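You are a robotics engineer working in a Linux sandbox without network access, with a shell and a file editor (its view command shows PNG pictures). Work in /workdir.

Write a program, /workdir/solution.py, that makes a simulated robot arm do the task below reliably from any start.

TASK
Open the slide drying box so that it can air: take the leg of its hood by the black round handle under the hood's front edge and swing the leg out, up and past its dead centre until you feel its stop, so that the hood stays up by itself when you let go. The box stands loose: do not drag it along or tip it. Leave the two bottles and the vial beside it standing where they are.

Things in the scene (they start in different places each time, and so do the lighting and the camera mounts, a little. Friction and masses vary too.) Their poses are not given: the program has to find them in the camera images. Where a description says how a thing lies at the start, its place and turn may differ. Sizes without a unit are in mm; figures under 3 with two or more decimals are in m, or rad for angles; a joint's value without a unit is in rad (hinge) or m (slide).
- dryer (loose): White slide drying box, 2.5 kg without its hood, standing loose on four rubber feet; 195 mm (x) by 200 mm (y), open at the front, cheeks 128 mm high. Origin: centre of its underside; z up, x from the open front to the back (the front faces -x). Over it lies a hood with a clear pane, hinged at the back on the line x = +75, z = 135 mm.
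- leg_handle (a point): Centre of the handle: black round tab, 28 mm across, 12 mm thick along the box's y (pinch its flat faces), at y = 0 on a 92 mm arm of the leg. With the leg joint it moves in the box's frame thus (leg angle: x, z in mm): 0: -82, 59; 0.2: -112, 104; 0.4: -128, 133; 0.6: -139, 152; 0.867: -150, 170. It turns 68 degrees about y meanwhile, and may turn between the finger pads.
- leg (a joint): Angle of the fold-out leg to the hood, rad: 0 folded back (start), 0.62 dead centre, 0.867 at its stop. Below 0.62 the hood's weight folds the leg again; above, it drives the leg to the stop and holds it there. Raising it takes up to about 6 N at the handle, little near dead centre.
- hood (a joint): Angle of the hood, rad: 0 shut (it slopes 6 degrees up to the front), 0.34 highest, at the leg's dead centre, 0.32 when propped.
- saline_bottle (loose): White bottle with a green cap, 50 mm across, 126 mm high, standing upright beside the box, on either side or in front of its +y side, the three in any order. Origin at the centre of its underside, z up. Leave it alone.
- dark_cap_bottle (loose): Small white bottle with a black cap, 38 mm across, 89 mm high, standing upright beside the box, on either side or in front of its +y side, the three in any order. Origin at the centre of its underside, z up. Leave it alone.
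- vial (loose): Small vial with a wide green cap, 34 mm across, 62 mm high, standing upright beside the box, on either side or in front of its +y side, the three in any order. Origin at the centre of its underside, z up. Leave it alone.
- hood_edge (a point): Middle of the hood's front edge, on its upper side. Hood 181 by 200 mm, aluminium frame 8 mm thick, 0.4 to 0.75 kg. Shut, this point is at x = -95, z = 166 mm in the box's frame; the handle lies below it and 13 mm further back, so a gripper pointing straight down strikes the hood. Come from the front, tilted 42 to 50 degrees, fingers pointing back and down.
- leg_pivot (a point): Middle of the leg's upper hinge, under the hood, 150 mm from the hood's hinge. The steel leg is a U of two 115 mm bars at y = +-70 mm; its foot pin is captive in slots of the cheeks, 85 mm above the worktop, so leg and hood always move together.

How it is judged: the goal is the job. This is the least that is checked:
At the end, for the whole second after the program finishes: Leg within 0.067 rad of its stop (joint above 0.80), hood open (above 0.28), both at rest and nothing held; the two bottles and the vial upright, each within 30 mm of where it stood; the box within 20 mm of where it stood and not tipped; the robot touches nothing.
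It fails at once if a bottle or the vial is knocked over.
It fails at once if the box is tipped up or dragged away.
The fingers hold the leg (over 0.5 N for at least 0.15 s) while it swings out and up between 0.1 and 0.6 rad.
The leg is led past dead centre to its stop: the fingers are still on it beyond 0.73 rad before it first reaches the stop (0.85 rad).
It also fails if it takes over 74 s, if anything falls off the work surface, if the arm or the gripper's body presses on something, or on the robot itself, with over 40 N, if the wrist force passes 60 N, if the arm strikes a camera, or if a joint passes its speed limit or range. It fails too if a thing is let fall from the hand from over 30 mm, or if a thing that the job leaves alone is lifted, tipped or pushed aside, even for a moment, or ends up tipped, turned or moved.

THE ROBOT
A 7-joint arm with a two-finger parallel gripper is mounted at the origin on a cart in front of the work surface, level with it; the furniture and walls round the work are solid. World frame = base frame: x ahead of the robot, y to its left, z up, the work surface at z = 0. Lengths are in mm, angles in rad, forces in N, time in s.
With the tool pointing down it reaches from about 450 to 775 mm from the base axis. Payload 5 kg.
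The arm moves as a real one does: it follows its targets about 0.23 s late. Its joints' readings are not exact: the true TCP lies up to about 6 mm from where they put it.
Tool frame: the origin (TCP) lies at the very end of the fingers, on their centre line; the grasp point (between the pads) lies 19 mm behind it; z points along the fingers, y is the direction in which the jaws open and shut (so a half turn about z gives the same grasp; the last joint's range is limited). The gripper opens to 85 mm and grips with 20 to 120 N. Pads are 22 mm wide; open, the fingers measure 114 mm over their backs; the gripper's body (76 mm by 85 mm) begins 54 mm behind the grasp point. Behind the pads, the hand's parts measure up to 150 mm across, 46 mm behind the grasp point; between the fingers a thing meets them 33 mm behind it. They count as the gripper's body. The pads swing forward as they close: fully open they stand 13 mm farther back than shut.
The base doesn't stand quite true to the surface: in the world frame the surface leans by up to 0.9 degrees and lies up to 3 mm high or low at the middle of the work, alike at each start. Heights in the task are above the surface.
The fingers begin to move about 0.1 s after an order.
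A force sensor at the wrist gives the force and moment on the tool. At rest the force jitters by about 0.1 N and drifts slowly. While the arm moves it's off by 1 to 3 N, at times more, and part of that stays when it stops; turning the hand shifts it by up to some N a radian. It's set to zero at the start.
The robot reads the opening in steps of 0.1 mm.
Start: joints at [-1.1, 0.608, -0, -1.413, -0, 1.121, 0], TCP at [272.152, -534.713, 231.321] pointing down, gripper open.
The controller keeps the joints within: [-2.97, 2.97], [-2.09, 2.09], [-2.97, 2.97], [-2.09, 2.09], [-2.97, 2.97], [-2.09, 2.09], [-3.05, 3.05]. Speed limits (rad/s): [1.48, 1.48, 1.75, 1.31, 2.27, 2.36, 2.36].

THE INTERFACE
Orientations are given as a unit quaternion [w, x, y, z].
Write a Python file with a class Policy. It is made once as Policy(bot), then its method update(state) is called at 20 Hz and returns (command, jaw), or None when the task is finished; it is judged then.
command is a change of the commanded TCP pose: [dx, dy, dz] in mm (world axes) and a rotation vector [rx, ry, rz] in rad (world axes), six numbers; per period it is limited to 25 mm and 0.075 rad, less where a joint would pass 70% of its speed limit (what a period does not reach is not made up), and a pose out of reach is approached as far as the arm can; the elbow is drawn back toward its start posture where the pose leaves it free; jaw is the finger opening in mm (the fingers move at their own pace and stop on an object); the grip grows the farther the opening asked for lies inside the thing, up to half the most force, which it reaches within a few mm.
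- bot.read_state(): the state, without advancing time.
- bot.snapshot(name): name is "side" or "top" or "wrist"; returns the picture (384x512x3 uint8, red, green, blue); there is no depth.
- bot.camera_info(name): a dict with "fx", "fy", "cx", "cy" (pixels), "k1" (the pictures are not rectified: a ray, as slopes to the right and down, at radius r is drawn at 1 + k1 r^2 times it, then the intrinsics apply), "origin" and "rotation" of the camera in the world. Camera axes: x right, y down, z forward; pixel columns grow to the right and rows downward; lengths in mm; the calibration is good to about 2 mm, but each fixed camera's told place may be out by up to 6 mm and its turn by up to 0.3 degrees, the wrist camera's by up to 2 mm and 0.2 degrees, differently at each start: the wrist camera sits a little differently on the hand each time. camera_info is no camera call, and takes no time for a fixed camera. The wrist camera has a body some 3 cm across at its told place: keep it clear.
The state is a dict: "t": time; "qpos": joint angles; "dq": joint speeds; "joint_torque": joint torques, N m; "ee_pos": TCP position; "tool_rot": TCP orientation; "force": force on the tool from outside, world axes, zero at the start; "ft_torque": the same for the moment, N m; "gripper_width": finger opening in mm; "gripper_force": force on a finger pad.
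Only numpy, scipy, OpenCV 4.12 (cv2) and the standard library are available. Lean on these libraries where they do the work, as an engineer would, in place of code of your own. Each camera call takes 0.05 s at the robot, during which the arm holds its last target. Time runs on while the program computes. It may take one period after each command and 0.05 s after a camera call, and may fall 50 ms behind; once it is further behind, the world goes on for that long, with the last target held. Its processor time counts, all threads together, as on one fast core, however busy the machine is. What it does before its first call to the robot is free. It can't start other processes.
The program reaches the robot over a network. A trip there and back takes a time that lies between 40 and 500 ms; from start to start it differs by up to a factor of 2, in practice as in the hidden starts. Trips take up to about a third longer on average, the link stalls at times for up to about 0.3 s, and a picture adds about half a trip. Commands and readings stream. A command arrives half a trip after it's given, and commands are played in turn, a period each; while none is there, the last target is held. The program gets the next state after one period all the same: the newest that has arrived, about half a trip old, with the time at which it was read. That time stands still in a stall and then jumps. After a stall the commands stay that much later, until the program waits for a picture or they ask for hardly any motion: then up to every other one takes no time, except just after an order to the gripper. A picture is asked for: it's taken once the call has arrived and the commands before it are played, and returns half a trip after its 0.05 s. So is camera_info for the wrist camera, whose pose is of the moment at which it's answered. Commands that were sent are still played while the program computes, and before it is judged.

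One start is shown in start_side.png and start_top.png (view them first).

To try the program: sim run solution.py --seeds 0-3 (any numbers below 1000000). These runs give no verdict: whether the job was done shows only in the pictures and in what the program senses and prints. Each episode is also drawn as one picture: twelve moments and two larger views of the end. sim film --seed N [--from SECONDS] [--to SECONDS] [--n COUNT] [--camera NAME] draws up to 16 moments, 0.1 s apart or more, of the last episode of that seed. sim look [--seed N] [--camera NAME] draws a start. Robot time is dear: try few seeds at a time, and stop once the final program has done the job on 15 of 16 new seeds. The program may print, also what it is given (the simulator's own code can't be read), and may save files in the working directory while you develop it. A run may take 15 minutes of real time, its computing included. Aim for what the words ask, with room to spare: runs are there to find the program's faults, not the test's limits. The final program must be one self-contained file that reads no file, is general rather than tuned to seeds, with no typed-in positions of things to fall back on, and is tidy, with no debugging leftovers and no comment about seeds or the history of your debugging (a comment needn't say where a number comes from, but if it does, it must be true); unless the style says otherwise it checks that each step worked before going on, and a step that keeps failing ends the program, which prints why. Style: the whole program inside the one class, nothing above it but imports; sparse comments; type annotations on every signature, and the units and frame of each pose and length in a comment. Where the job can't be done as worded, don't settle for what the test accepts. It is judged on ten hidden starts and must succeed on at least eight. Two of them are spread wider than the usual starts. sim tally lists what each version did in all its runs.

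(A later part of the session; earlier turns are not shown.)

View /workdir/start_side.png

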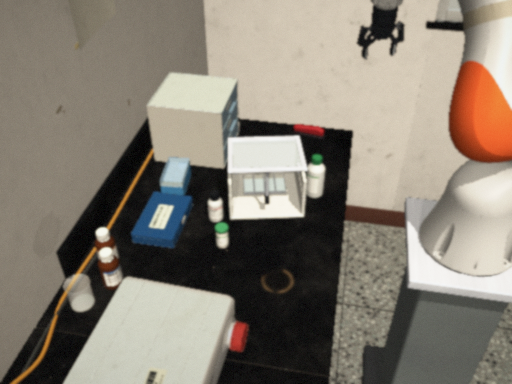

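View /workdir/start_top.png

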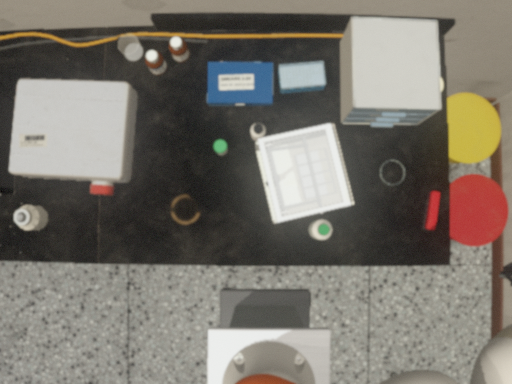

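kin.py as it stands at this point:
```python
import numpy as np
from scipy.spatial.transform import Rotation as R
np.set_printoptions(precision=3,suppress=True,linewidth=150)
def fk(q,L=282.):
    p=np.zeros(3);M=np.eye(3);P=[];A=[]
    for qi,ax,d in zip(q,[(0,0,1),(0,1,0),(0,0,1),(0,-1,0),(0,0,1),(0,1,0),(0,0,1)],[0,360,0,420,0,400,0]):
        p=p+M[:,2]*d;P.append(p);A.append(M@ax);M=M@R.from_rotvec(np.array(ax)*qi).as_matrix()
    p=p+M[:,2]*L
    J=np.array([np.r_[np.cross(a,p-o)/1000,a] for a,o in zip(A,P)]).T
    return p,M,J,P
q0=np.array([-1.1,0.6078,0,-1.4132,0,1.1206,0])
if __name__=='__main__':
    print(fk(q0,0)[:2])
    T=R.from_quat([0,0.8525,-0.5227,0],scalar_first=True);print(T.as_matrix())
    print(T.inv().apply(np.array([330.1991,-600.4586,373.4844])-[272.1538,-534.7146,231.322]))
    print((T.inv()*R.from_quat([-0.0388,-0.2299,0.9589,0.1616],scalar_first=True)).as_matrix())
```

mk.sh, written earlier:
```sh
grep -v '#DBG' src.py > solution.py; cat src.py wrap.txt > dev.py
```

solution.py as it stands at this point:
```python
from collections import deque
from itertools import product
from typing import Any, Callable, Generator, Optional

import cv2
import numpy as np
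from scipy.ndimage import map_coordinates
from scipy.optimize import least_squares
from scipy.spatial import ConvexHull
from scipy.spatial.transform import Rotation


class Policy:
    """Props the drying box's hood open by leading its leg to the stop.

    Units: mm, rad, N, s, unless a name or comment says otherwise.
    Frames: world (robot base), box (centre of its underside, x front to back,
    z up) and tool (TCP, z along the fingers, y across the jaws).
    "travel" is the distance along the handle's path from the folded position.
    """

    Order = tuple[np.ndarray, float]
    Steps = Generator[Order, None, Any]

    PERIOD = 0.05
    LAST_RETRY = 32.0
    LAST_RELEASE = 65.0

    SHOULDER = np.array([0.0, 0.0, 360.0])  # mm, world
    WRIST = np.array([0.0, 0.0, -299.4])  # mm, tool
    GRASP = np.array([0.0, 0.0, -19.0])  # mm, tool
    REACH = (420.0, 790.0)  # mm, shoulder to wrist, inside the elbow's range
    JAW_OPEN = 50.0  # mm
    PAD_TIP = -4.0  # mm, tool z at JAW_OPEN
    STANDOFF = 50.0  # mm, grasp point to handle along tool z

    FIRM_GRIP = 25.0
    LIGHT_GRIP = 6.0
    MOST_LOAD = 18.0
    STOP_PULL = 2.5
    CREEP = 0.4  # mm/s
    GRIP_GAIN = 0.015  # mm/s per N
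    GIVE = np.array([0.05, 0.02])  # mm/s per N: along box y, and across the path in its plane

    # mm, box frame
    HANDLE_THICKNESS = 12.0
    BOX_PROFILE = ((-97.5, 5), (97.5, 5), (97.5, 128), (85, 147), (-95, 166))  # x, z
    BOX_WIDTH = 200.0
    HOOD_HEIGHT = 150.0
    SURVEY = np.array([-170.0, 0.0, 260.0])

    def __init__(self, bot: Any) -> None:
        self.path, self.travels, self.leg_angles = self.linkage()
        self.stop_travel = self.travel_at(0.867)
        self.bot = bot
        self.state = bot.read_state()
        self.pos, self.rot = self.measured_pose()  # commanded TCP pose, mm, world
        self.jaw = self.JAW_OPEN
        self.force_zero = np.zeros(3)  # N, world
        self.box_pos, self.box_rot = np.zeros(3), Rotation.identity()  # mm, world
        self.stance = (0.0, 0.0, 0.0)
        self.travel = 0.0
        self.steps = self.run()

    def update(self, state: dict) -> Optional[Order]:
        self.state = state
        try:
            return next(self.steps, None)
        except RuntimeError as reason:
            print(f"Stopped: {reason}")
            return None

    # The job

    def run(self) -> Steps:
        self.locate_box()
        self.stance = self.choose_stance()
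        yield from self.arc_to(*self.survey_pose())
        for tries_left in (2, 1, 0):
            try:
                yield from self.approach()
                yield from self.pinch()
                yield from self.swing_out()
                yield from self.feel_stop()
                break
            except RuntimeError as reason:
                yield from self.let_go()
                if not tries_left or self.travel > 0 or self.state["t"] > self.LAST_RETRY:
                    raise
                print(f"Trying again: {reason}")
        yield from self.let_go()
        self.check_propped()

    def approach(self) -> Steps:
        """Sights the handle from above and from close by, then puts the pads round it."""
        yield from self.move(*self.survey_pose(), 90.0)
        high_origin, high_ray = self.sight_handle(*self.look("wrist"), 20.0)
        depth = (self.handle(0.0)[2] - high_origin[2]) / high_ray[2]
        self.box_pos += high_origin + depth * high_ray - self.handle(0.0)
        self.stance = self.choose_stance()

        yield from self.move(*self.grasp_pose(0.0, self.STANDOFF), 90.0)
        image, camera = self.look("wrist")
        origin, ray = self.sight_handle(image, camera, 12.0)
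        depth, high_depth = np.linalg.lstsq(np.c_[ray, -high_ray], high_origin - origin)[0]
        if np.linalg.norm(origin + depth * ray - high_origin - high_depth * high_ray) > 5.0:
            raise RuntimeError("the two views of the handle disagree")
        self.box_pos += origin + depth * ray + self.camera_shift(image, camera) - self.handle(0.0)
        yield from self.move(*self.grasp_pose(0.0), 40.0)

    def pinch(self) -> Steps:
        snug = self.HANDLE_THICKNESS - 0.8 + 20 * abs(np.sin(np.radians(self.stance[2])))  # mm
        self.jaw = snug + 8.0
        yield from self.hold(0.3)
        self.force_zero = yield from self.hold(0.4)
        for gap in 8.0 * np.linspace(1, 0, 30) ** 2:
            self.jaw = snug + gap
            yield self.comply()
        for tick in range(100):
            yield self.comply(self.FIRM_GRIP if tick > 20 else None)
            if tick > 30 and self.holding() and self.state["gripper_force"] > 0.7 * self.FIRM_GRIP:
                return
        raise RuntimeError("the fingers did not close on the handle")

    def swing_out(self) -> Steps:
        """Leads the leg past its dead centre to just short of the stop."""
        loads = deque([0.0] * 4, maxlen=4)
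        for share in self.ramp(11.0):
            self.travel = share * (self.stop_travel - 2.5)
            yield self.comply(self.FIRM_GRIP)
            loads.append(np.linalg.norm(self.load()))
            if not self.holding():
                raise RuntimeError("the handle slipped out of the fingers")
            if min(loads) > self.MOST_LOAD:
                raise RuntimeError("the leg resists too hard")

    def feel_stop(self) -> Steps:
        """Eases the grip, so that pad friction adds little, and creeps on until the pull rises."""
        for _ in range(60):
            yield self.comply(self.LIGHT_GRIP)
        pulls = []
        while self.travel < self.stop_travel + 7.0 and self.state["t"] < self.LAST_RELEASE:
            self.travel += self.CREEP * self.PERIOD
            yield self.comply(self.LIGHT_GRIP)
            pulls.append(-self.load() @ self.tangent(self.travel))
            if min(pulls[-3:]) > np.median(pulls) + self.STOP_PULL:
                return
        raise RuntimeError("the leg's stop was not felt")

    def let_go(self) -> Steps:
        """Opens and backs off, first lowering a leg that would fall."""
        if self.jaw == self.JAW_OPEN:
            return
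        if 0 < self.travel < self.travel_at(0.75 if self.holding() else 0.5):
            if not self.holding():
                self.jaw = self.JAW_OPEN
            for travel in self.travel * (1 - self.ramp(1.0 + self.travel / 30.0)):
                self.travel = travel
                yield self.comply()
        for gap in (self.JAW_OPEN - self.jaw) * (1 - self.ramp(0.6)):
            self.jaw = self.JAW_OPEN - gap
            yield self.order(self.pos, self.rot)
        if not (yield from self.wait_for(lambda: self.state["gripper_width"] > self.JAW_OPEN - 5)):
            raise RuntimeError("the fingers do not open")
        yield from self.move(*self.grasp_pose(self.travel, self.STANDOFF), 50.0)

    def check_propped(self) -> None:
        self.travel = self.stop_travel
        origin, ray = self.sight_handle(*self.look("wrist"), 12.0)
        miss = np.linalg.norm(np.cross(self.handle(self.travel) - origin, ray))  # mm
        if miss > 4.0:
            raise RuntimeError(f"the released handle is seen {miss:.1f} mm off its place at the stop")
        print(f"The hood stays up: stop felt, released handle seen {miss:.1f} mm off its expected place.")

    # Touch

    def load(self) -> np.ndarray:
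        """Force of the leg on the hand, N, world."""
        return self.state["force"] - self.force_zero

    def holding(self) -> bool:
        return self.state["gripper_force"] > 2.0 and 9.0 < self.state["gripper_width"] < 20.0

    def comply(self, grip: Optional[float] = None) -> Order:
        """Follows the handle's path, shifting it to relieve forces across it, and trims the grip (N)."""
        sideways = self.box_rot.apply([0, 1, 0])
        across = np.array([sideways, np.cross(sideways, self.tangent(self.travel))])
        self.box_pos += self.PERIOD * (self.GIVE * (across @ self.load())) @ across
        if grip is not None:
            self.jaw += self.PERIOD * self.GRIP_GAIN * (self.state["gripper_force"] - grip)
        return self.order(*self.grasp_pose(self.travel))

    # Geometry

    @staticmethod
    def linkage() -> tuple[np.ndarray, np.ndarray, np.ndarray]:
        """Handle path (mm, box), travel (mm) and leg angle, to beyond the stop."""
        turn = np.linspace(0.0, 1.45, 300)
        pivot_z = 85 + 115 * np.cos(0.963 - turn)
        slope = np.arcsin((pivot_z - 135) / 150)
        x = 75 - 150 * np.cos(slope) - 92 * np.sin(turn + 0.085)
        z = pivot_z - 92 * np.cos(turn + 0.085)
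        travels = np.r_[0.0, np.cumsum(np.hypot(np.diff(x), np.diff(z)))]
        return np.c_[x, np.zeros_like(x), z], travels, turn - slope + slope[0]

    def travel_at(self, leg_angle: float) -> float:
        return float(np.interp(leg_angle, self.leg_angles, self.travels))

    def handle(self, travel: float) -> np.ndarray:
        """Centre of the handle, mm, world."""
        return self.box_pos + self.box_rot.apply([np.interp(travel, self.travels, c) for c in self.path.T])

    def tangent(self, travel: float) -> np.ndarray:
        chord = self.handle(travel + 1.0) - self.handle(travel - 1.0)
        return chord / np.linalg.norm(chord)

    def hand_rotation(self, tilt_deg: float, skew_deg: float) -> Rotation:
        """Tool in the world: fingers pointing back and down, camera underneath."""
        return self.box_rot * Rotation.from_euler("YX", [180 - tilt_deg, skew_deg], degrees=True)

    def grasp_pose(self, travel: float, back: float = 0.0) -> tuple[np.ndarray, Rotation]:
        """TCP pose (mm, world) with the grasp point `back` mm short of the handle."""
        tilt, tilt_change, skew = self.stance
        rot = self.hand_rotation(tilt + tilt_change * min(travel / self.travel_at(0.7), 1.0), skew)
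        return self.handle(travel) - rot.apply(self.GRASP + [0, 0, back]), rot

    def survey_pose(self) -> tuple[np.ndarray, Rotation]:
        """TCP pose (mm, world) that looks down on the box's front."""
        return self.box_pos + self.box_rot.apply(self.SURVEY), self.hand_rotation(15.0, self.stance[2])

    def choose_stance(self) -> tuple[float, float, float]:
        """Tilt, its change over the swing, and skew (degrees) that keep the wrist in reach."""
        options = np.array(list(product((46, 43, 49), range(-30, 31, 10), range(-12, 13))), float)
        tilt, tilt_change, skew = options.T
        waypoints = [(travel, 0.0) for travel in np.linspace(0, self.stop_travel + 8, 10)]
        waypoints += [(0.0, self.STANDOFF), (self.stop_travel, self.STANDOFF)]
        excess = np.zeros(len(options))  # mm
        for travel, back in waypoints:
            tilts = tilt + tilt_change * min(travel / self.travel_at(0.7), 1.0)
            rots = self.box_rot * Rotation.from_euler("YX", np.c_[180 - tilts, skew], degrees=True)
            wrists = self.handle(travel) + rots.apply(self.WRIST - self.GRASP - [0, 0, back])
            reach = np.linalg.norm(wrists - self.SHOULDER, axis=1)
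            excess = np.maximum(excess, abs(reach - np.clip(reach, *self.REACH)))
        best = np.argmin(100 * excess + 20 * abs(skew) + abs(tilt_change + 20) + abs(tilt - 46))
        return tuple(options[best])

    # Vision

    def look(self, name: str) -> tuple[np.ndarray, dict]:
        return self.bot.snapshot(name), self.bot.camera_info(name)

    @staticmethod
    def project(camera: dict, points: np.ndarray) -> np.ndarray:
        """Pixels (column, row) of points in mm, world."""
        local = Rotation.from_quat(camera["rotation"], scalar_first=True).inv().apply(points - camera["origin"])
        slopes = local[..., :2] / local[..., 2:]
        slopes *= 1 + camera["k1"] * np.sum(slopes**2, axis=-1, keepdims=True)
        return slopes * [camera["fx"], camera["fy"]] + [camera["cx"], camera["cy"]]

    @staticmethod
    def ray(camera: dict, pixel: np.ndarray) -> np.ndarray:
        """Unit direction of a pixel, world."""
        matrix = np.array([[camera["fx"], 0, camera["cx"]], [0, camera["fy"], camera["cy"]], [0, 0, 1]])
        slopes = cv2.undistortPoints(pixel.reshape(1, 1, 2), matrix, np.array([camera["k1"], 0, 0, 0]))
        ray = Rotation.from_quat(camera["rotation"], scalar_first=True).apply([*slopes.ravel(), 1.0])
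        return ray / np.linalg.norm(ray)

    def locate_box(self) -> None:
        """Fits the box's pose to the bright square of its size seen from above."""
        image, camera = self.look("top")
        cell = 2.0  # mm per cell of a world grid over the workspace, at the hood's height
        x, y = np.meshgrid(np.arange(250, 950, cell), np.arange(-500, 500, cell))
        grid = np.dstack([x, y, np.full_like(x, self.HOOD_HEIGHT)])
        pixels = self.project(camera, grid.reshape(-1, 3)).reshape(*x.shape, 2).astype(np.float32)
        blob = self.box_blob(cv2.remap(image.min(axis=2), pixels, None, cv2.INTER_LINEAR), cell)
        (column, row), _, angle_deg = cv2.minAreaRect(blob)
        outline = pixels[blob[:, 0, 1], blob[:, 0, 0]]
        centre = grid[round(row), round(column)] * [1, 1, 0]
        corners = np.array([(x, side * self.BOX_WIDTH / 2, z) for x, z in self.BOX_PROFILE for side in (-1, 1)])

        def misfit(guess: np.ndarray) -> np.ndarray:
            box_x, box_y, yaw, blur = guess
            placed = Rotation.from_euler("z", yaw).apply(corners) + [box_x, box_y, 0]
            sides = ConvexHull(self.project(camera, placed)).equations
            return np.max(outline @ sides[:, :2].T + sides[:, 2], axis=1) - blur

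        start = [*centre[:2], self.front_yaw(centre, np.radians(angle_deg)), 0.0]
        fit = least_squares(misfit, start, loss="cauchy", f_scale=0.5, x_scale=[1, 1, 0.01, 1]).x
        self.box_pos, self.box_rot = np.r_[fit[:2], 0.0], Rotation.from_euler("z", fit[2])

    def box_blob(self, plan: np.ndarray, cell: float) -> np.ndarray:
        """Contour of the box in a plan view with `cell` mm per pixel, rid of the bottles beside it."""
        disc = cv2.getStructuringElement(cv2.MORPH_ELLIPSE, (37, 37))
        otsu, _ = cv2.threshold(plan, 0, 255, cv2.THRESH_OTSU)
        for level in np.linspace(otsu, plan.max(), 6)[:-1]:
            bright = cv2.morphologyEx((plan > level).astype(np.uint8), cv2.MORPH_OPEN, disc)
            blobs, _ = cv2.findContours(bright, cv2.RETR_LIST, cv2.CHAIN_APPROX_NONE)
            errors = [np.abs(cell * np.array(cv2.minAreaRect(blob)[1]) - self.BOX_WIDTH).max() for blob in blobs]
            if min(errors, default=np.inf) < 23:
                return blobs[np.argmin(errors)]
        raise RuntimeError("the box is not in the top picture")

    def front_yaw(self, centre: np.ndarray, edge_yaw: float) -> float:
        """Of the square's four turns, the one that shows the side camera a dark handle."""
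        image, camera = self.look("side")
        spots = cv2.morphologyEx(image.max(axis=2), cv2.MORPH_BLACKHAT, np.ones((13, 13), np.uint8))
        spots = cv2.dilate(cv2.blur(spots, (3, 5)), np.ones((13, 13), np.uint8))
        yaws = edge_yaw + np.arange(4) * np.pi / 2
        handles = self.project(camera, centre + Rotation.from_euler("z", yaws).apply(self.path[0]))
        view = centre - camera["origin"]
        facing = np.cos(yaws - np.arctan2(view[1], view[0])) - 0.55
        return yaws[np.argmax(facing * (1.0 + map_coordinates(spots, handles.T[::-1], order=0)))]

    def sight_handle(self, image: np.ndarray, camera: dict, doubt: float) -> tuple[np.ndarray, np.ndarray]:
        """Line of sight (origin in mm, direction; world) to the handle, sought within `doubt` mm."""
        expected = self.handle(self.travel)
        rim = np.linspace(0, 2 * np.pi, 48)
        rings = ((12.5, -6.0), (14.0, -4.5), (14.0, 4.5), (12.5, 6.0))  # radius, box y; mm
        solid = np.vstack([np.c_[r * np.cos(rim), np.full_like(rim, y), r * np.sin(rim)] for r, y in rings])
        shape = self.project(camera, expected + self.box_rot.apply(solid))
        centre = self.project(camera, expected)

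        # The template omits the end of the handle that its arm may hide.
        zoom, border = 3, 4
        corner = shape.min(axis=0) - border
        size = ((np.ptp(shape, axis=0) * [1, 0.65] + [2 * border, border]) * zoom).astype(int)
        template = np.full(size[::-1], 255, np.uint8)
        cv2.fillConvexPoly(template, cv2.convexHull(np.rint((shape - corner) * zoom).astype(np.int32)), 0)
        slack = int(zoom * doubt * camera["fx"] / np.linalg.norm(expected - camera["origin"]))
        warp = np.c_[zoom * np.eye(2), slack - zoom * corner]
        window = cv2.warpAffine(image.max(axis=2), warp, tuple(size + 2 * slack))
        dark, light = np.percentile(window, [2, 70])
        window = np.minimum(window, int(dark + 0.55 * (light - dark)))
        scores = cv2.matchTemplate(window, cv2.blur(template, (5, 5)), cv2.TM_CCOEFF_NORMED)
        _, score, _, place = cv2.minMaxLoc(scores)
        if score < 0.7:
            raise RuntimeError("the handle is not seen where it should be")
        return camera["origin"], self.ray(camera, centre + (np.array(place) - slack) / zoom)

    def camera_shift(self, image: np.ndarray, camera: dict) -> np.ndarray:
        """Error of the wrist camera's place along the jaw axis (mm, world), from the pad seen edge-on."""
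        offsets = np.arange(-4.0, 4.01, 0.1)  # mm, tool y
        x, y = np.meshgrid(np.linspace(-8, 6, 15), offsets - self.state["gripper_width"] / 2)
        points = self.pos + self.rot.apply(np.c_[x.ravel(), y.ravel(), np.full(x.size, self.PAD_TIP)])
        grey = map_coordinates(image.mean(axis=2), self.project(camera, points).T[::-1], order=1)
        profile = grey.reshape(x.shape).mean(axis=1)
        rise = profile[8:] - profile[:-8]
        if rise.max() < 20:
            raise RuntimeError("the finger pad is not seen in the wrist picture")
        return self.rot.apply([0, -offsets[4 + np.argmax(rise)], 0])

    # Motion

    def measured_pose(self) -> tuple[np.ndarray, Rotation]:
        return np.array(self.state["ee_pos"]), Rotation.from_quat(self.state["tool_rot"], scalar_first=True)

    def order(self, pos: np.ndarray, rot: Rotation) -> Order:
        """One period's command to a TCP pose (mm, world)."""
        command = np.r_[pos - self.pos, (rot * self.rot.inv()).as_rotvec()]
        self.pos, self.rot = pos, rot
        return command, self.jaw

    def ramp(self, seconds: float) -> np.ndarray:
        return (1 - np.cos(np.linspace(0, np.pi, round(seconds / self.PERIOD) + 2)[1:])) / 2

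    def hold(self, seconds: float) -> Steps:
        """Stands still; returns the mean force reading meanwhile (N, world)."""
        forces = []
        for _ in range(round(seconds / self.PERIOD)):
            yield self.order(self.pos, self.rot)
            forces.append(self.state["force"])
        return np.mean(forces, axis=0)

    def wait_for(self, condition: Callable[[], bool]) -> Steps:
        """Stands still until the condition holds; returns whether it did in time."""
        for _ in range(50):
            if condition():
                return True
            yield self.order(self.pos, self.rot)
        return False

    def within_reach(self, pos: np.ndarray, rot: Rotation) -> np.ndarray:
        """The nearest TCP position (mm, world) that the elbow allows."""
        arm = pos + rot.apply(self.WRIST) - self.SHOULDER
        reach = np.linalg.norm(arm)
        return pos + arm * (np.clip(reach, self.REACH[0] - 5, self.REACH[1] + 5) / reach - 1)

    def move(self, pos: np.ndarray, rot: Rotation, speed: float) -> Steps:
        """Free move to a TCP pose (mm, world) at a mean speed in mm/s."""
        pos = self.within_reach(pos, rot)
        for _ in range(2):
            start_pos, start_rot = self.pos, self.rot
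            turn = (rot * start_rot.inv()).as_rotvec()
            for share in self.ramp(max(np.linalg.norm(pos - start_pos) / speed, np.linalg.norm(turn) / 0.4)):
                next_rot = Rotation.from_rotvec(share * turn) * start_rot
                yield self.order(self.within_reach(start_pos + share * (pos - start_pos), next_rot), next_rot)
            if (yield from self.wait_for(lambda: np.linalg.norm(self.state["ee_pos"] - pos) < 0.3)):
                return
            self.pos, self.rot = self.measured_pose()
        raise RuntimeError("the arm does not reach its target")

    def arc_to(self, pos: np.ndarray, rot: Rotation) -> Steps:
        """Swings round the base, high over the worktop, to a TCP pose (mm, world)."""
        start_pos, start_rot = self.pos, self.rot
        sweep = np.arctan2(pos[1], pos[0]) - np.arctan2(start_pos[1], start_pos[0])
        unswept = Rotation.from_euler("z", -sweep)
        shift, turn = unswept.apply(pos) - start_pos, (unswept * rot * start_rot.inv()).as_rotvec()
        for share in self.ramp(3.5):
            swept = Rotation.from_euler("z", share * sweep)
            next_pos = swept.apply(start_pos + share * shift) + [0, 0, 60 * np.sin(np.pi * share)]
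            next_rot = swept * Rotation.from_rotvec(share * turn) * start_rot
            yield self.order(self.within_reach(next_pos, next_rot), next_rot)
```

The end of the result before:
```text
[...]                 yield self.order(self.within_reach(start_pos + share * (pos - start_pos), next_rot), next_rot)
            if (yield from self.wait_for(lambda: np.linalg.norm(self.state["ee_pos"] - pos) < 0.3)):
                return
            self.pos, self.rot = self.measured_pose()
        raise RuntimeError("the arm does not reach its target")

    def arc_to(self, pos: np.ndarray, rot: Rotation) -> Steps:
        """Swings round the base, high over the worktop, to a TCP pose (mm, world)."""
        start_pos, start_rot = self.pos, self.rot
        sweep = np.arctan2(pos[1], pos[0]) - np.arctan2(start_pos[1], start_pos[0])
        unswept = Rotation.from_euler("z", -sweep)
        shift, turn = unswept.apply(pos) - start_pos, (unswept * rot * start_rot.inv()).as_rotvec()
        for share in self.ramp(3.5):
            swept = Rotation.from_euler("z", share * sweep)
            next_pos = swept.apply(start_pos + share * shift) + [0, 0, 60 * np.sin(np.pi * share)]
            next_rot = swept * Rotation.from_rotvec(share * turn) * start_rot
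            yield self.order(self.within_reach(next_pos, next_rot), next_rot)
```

```bash
cd /workdir; python3 - <<'E'
s=open('src.py').read()
def rep(a,b):
    global s
    assert s.count(a)==1,a
    s=s.replace(a,b)
rep('''        return tuple(options[best])''','''        if excess[best] > self.REACH_SLACK:
            raise RuntimeError("the handle's path is out of the arm's reach")
        return tuple(options[best])''')
rep('''    JAW_OPEN = 50.0''','''    REACH_SLACK = 5.0  # mm beyond REACH that may still be used
    JAW_OPEN = 50.0''')
rep('''        return pos + arm * (np.clip(reach, self.REACH[0] - 5, self.REACH[1] + 5) / reach - 1)''','''        allowed = np.clip(reach, self.REACH[0] - self.REACH_SLACK, self.REACH[1] + self.REACH_SLACK)
        return pos + arm * (allowed / reach - 1)''')
for a,u in (("PERIOD = 0.05","s"),("LAST_RETRY = 32.0","s"),("LAST_RELEASE = 65.0","s"),("FIRM_GRIP = 25.0","N"),("LIGHT_GRIP = 6.0","N"),("MOST_LOAD = 18.0","N"),("STOP_PULL = 2.5","N above the pull while creeping"),("HOOD_HEIGHT = 150.0","mean z of the shut hood"),("SURVEY = np.array([-170.0, 0.0, 260.0])","TCP for the high view"),("self.stance = (0.0, 0.0, 0.0)","hand's tilt, tilt change and skew; degrees, box"),("        self.travel = 0.0","mm"),("rot = self.measured_pose()  # commanded TCP pose, mm, world\n        self.jaw = self.JAW_OPEN","mm")):
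    rep(a+"\n",a+"  # "+u+"\n")
rep('''-> np.ndarray:
        chord =''','''-> np.ndarray:
        """Unit direction of the handle's path, world."""
        chord =''')
rep('''Of the square's four turns, the one that shows the side camera a dark handle.''','''Of the four turns about `centre` (mm, world), the one that shows the side camera a handle.''')
rep('''        for _ in range(2):
            start_pos''','''        for _ in range(2):
            start_pos''')
open('src.py','w').write(s)
E
sh mk.sh; python3 - <<'E'
from kin import *
from solution import Policy as P
class B:
    def read_state(s):return dict(ee_pos=[0,0,0],tool_rot=[1,0,0,0])
p=P(B());rng=np.random.default_rng(0)
for lo,hi in (([475,-150,-110],[580,110,-56]),([460,-170,-117],[600,130,-49])):
    bad=[];sk=[]
    for k in range(500):
        x=rng.uniform(lo,hi);p.box_pos=np.r_[x[:2],3];p.box_rot=R.from_euler('z',x[2],degrees=True)
        try:sk.append(p.choose_stance()[2])
        except RuntimeError:bad.append(x.round())
    print(len(bad)/500,np.mean(np.array(sk)!=0),bad[:6])
E
sim run solution.py --seeds 1000-1003
```

```text
0.0 0.04 []
0.02 0.08571428571428572 [array([ 598.,  119., -117.]), array([ 477., -106.,  -55.]), array([ 476., -103.,  -55.]), array([471., -74., -51.]), array([ 478., -154.,  -60.]), array([ 463., -159.,  -51.])]
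seed 1000: ran (51.65 s)
  peaks (forces smoothed over 0.04 s; joint_speed as a share of its limit): {'wrist_N': 8.45, 'joint_speed': 0.32}
  printed:
    The hood stays up: stop felt, released handle seen 1.2 mm off its expected place.
seed 1001: ran (45.61 s)
  peaks (forces smoothed over 0.04 s; joint_speed as a share of its limit): {'wrist_N': 9.73, 'joint_speed': 0.35}
  printed:
    The hood stays up: stop felt, released handle seen 2.8 mm off its expected place.
seed 1002: ran (47.18 s)
  peaks (forces smoothed over 0.04 s; joint_speed as a share of its limit): {'wrist_N': 8.97, 'joint_speed': 0.31}
  printed:
    The hood stays up: stop felt, released handle seen 1.4 mm off its expected place.
seed 1003: ran (47.65 s)
  peaks (forces smoothed over 0.04 s; joint_speed as a share of its limit): {'wrist_N': 10.36, 'joint_speed': 0.35}
  printed:
    The hood stays up: stop felt, released handle seen 1.4 mm off its expected place.
seed 1000 drawn, picture: /workdir/pics/film_14_1000.png
seed 1001 drawn, picture: /workdir/pics/film_14_1001.png
seed 1002 drawn, picture: /workdir/pics/film_14_1002.png
seed 1003 drawn, picture: /workdir/pics/film_14_1003.png
4 run
```

View /workdir/pics/film_14_1001.png

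```bash
cd /workdir; sim film --seed 1001 --n 2 --camera top; python3 -c "
import cv2,glob,os
f=max(glob.glob('pics/*'),key=os.path.getmtime);i=cv2.imread(f);print(i.shape);cv2.imwrite('m.png',i)"
```

View /workdir/m.png

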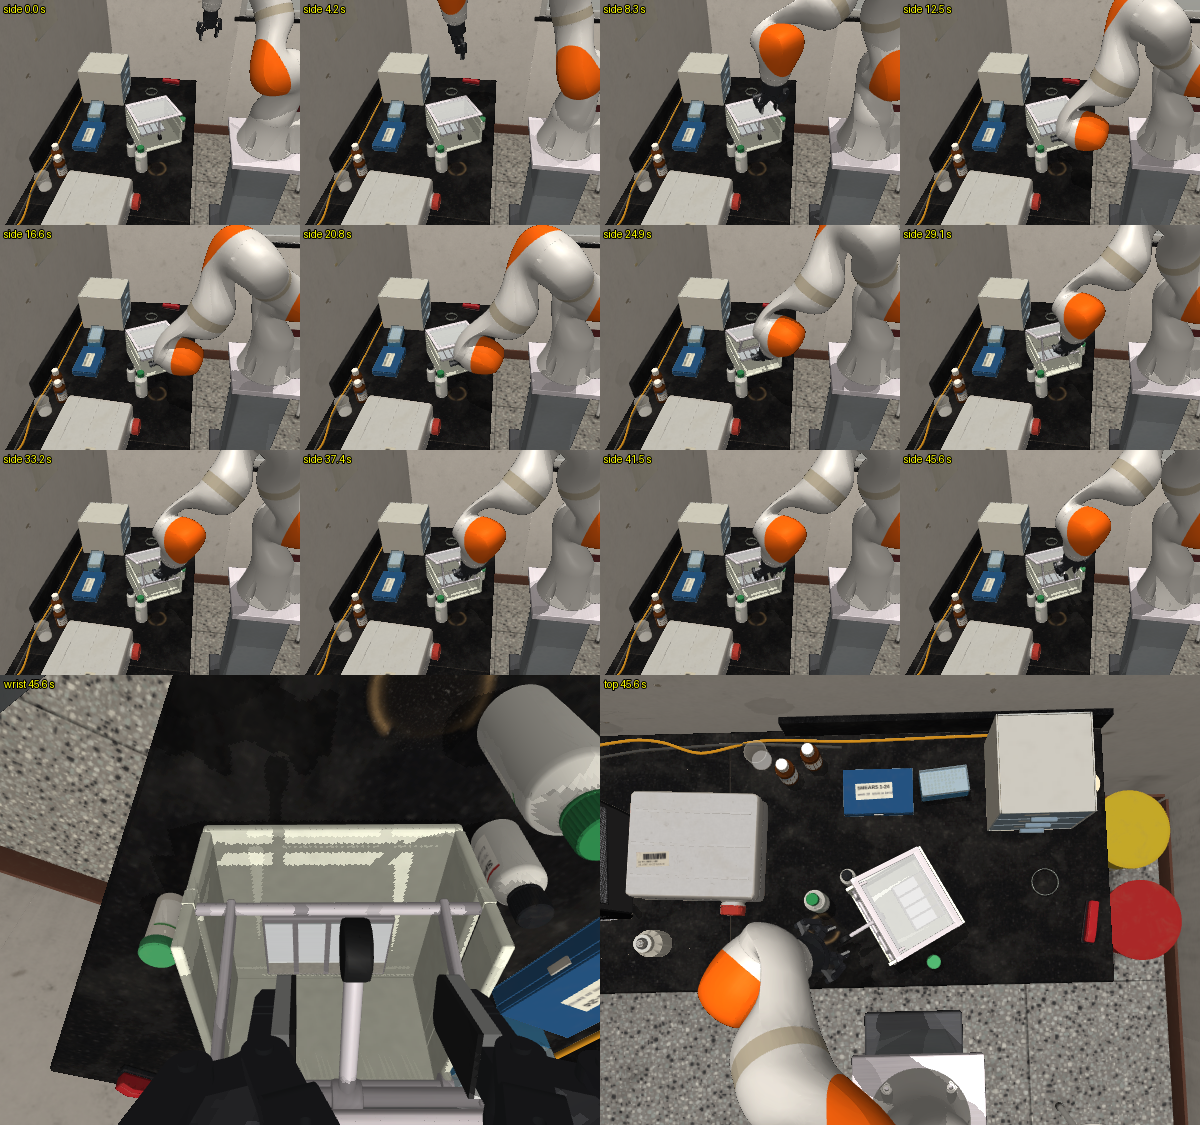

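```text
picture: /workdir/pics/part_0_1001.png
(450, 1200, 3)
```

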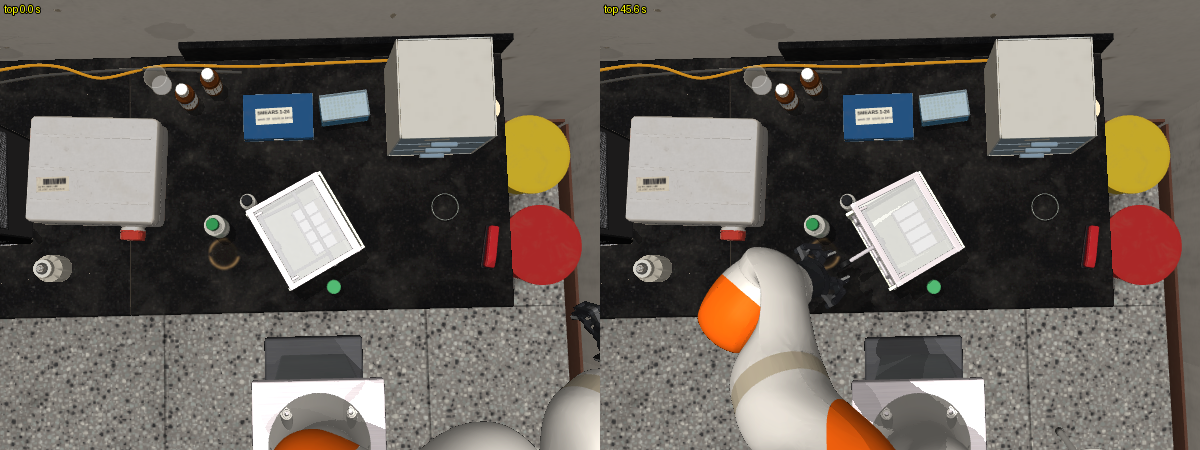

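```bash
cd /workdir; sim run solution.py --seeds 1004-1009 | grep -v -e drawn -e printed
```

```text
seed 1004: ran (43.06 s)
  peaks (forces smoothed over 0.04 s; joint_speed as a share of its limit): {'wrist_N': 9.36, 'joint_speed': 0.36}
    The hood stays up: stop felt, released handle seen 1.7 mm off its expected place.
seed 1005: ran (53.33 s)
  peaks (forces smoothed over 0.04 s; joint_speed as a share of its limit): {'wrist_N': 10.12, 'joint_speed': 0.38}
    The hood stays up: stop felt, released handle seen 1.7 mm off its expected place.
seed 1006: ran (53.45 s)
  peaks (forces smoothed over 0.04 s; joint_speed as a share of its limit): {'wrist_N': 8.86, 'joint_speed': 0.37}
    The hood stays up: stop felt, released handle seen 1.3 mm off its expected place.
seed 1007: ran (52.02 s)
  peaks (forces smoothed over 0.04 s; joint_speed as a share of its limit): {'wrist_N': 9.42, 'joint_speed': 0.4}
    The hood stays up: stop felt, released handle seen 1.3 mm off its expected place.
seed 1008: ran (44.06 s)
  peaks (forces smoothed over 0.04 s; joint_speed as a share of its limit): {'wrist_N': 9.88, 'joint_speed': 0.3}
    The hood stays up: stop felt, released handle seen 1.7 mm off its expected place.
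seed 1009: ran (45.6 s)
  peaks (forces smoothed over 0.04 s; joint_speed as a share of its limit): {'wrist_N': 8.51, 'joint_speed': 0.41}
    The hood stays up: stop felt, released handle seen 1.3 mm off its expected place.
6 run
```

```bash
cd /workdir; sim tally; ls pics | grep film_ | tail -30; ls -l solution.py; md5sum solution.py
```

```text
version 1, probe.py: 1 runs, on seeds 0; peak wrist force 0 N, highest fall 0 mm, largest shift of a thing to be left alone 0 mm
version 2, base.py: 2 runs, on seeds 5,35; peak wrist force 3 N, highest fall 0 mm, largest shift of a thing to be left alone 0 mm
version 3, dev.py: 1 runs, on seeds 0; peak wrist force 20 N, highest fall 0 mm, largest shift of a thing to be left alone 1 mm
version 4, dev.py: 3 runs, on seeds 1-2,35; peak wrist force 11 N, highest fall 0 mm, largest shift of a thing to be left alone 0 mm
version 5, dev.py: 1 runs, on seeds 12; peak wrist force 8 N, highest fall 0 mm, largest shift of a thing to be left alone 0 mm
version 6, dev2.py: 1 runs, on seeds 3; peak wrist force 8 N, highest fall 0 mm, largest shift of a thing to be left alone 0 mm
version 7, dev3.py: 1 runs, on seeds 40; peak wrist force 8 N, highest fall 0 mm, largest shift of a thing to be left alone 0 mm
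version 8, solution.py as it stands: 10 runs, on seeds 1000-1009; peak wrist force 10 N, highest fall 0 mm, largest shift of a thing to be left alone 0 mm
film_10_40.png
film_14_1000.png
film_14_1001.png
film_14_1002.png
film_14_1003.png
film_20_1004.png
film_20_1005.png
film_20_1006.png
film_20_1007.png
film_20_1008.png
film_20_1009.png
film_2_5.png
film_3_35.png
film_4_0.png
film_6_1.png
film_6_2.png
film_7_35.png
film_8_12.png
film_9_3.png
-rw-r--r-- 1 agent agent 21792 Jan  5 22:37 solution.py
753b8ac08bcaf1533716fe5402b27922  solution.py
```

```bash
cd /workdir; sim run solution.py --seeds 1010-1015 | grep -v -e drawn -e printed; sim tally | tail -1
python3 -c "
import cv2,glob,numpy as np
T=[]
for s in range(1000,1016):
    i=cv2.resize(cv2.imread(glob.glob(f'pics/film_*_{s}.png')[0])[675:,:600],(480,360),interpolation=cv2.INTER_AREA);cv2.putText(i,str(s),(5,35),0,.7,(0,255,255),2);T.append(i)
cv2.imwrite('m.png',np.vstack([np.hstack(T[k:k+4]) for k in range(0,16,4)]))"; grep -n -i -e DBG -e seed -e 'open(' -e 'print(' solution.py
```

View /workdir/m.png

```text
seed 1010: ran (48.53 s)
  peaks (forces smoothed over 0.04 s; joint_speed as a share of its limit): {'wrist_N': 9.88, 'joint_speed': 0.32}
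    The hood stays up: stop felt, released handle seen 1.9 mm off its expected place.
seed 1011: ran (46.62 s)
  peaks (forces smoothed over 0.04 s; joint_speed as a share of its limit): {'wrist_N': 8.5, 'joint_speed': 0.36}
    The hood stays up: stop felt, released handle seen 1.0 mm off its expected place.
seed 1012: ran (45.23 s)
  peaks (forces smoothed over 0.04 s; joint_speed as a share of its limit): {'wrist_N': 10.75, 'joint_speed': 0.38}
    The hood stays up: stop felt, released handle seen 1.2 mm off its expected place.
seed 1013: ran (44.59 s)
  peaks (forces smoothed over 0.04 s; joint_speed as a share of its limit): {'wrist_N': 7.88, 'joint_speed': 0.34}
    The hood stays up: stop felt, released handle seen 1.2 mm off its expected place.
seed 1014: ran (42.73 s)
  peaks (forces smoothed over 0.04 s; joint_speed as a share of its limit): {'wrist_N': 8.5, 'joint_speed': 0.4}
    The hood stays up: stop felt, released handle seen 1.8 mm off its expected place.
seed 1015: ran (45.89 s)
  peaks (forces smoothed over 0.04 s; joint_speed as a share of its limit): {'wrist_N': 9.44, 'joint_speed': 0.42}
    The hood stays up: stop felt, released handle seen 2.8 mm off its expected place.
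6 run
version 8, solution.py as it stands: 16 runs, on seeds 1000-1015; peak wrist force 11 N, highest fall 0 mm, largest shift of a thing to be left alone 0 mm
71:            print(f"Stopped: {reason}")
91:                print(f"Trying again: {reason}")
174:        print(f"The hood stays up: stop felt, released handle seen {miss:.1f} mm off its expected place.")
```

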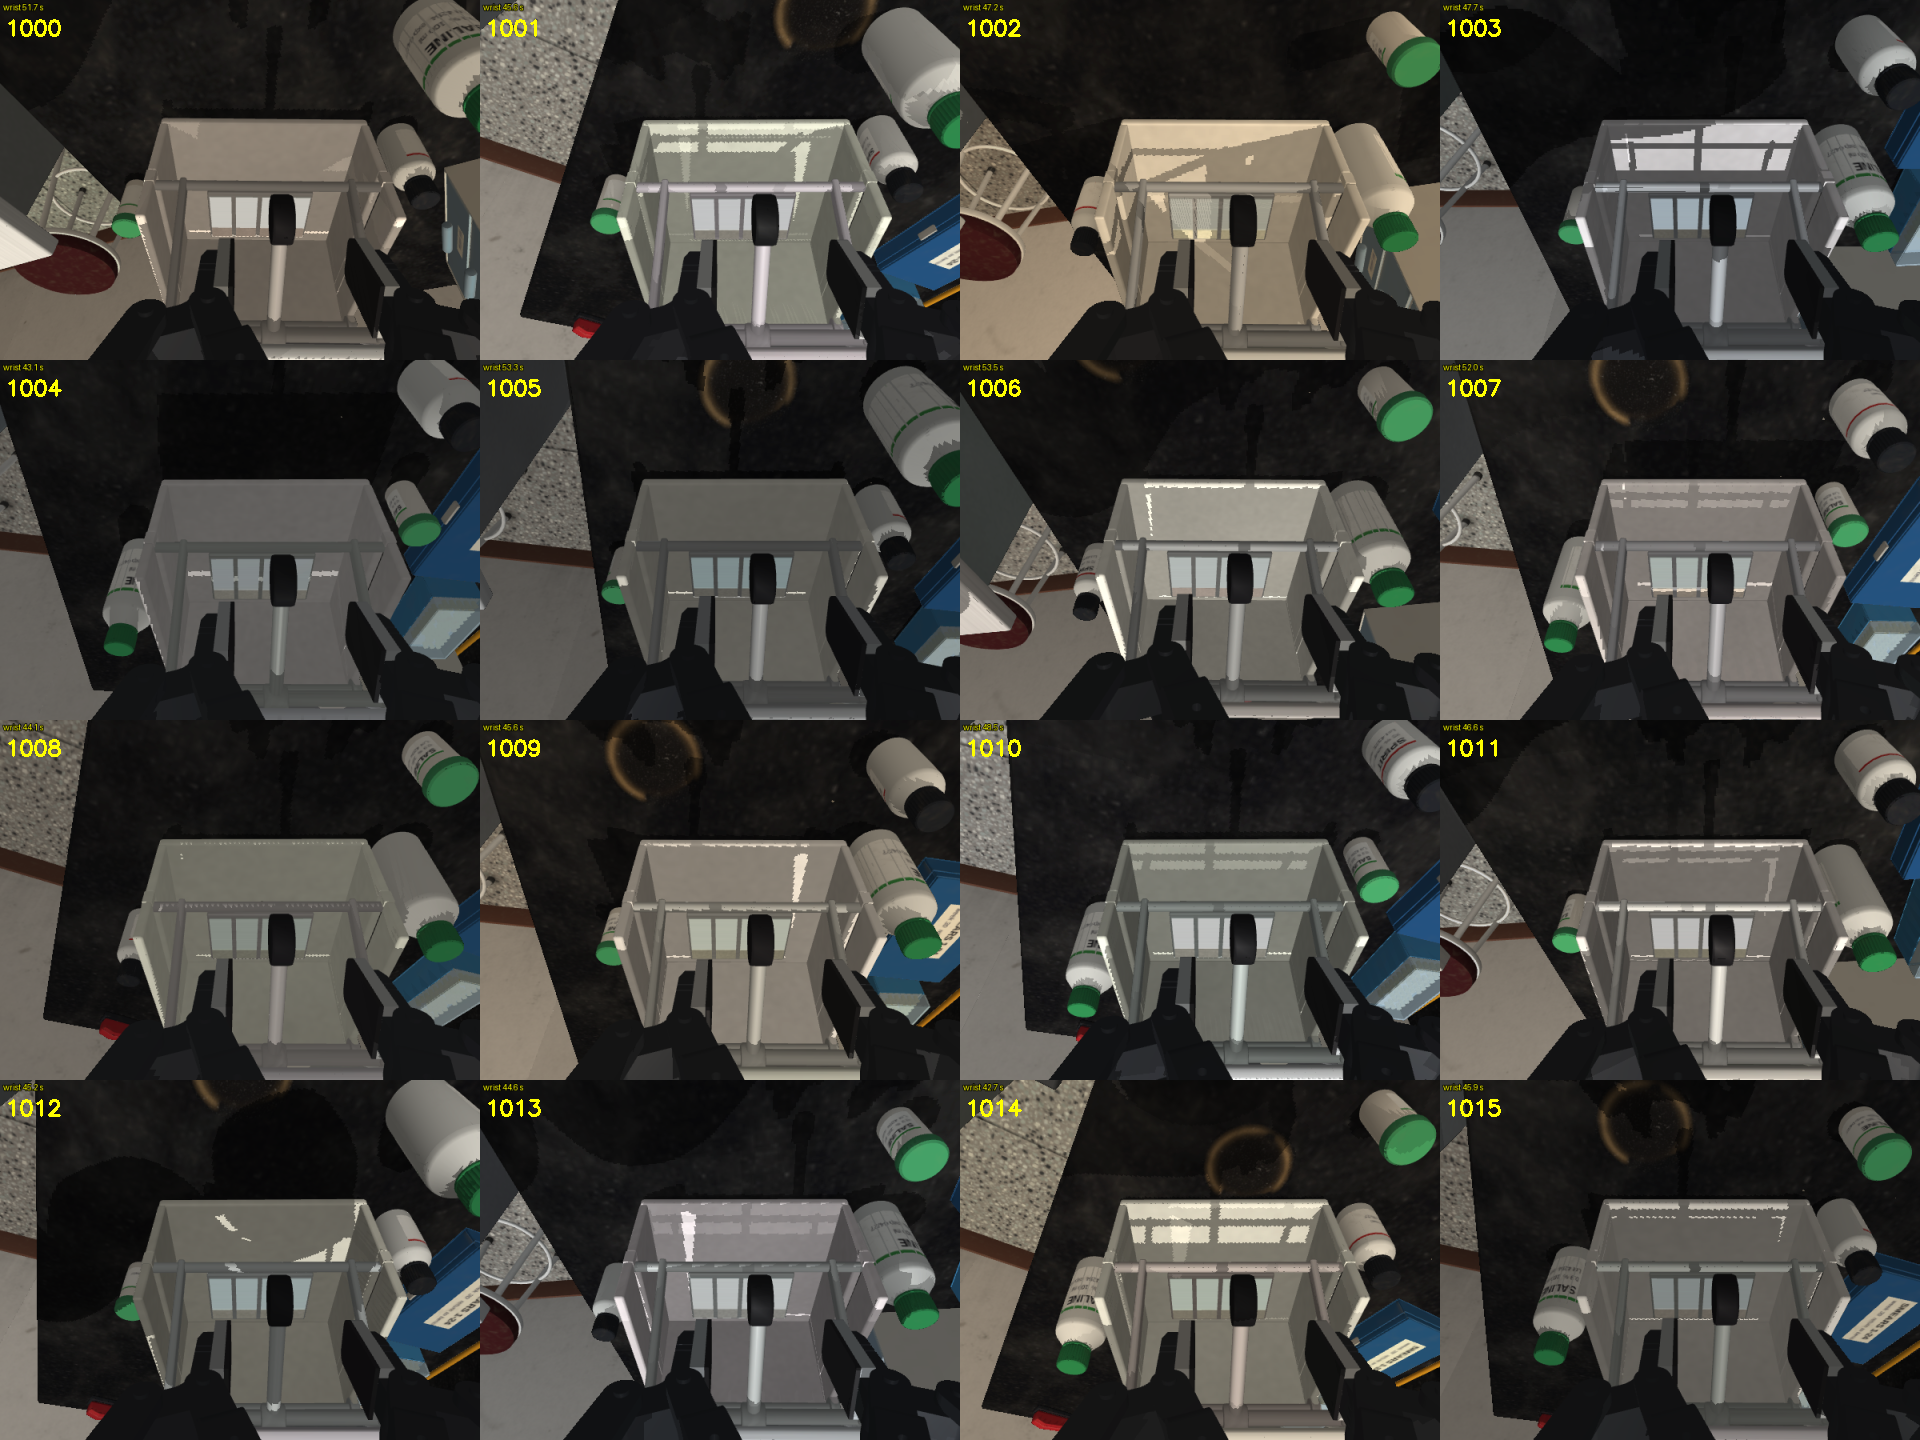

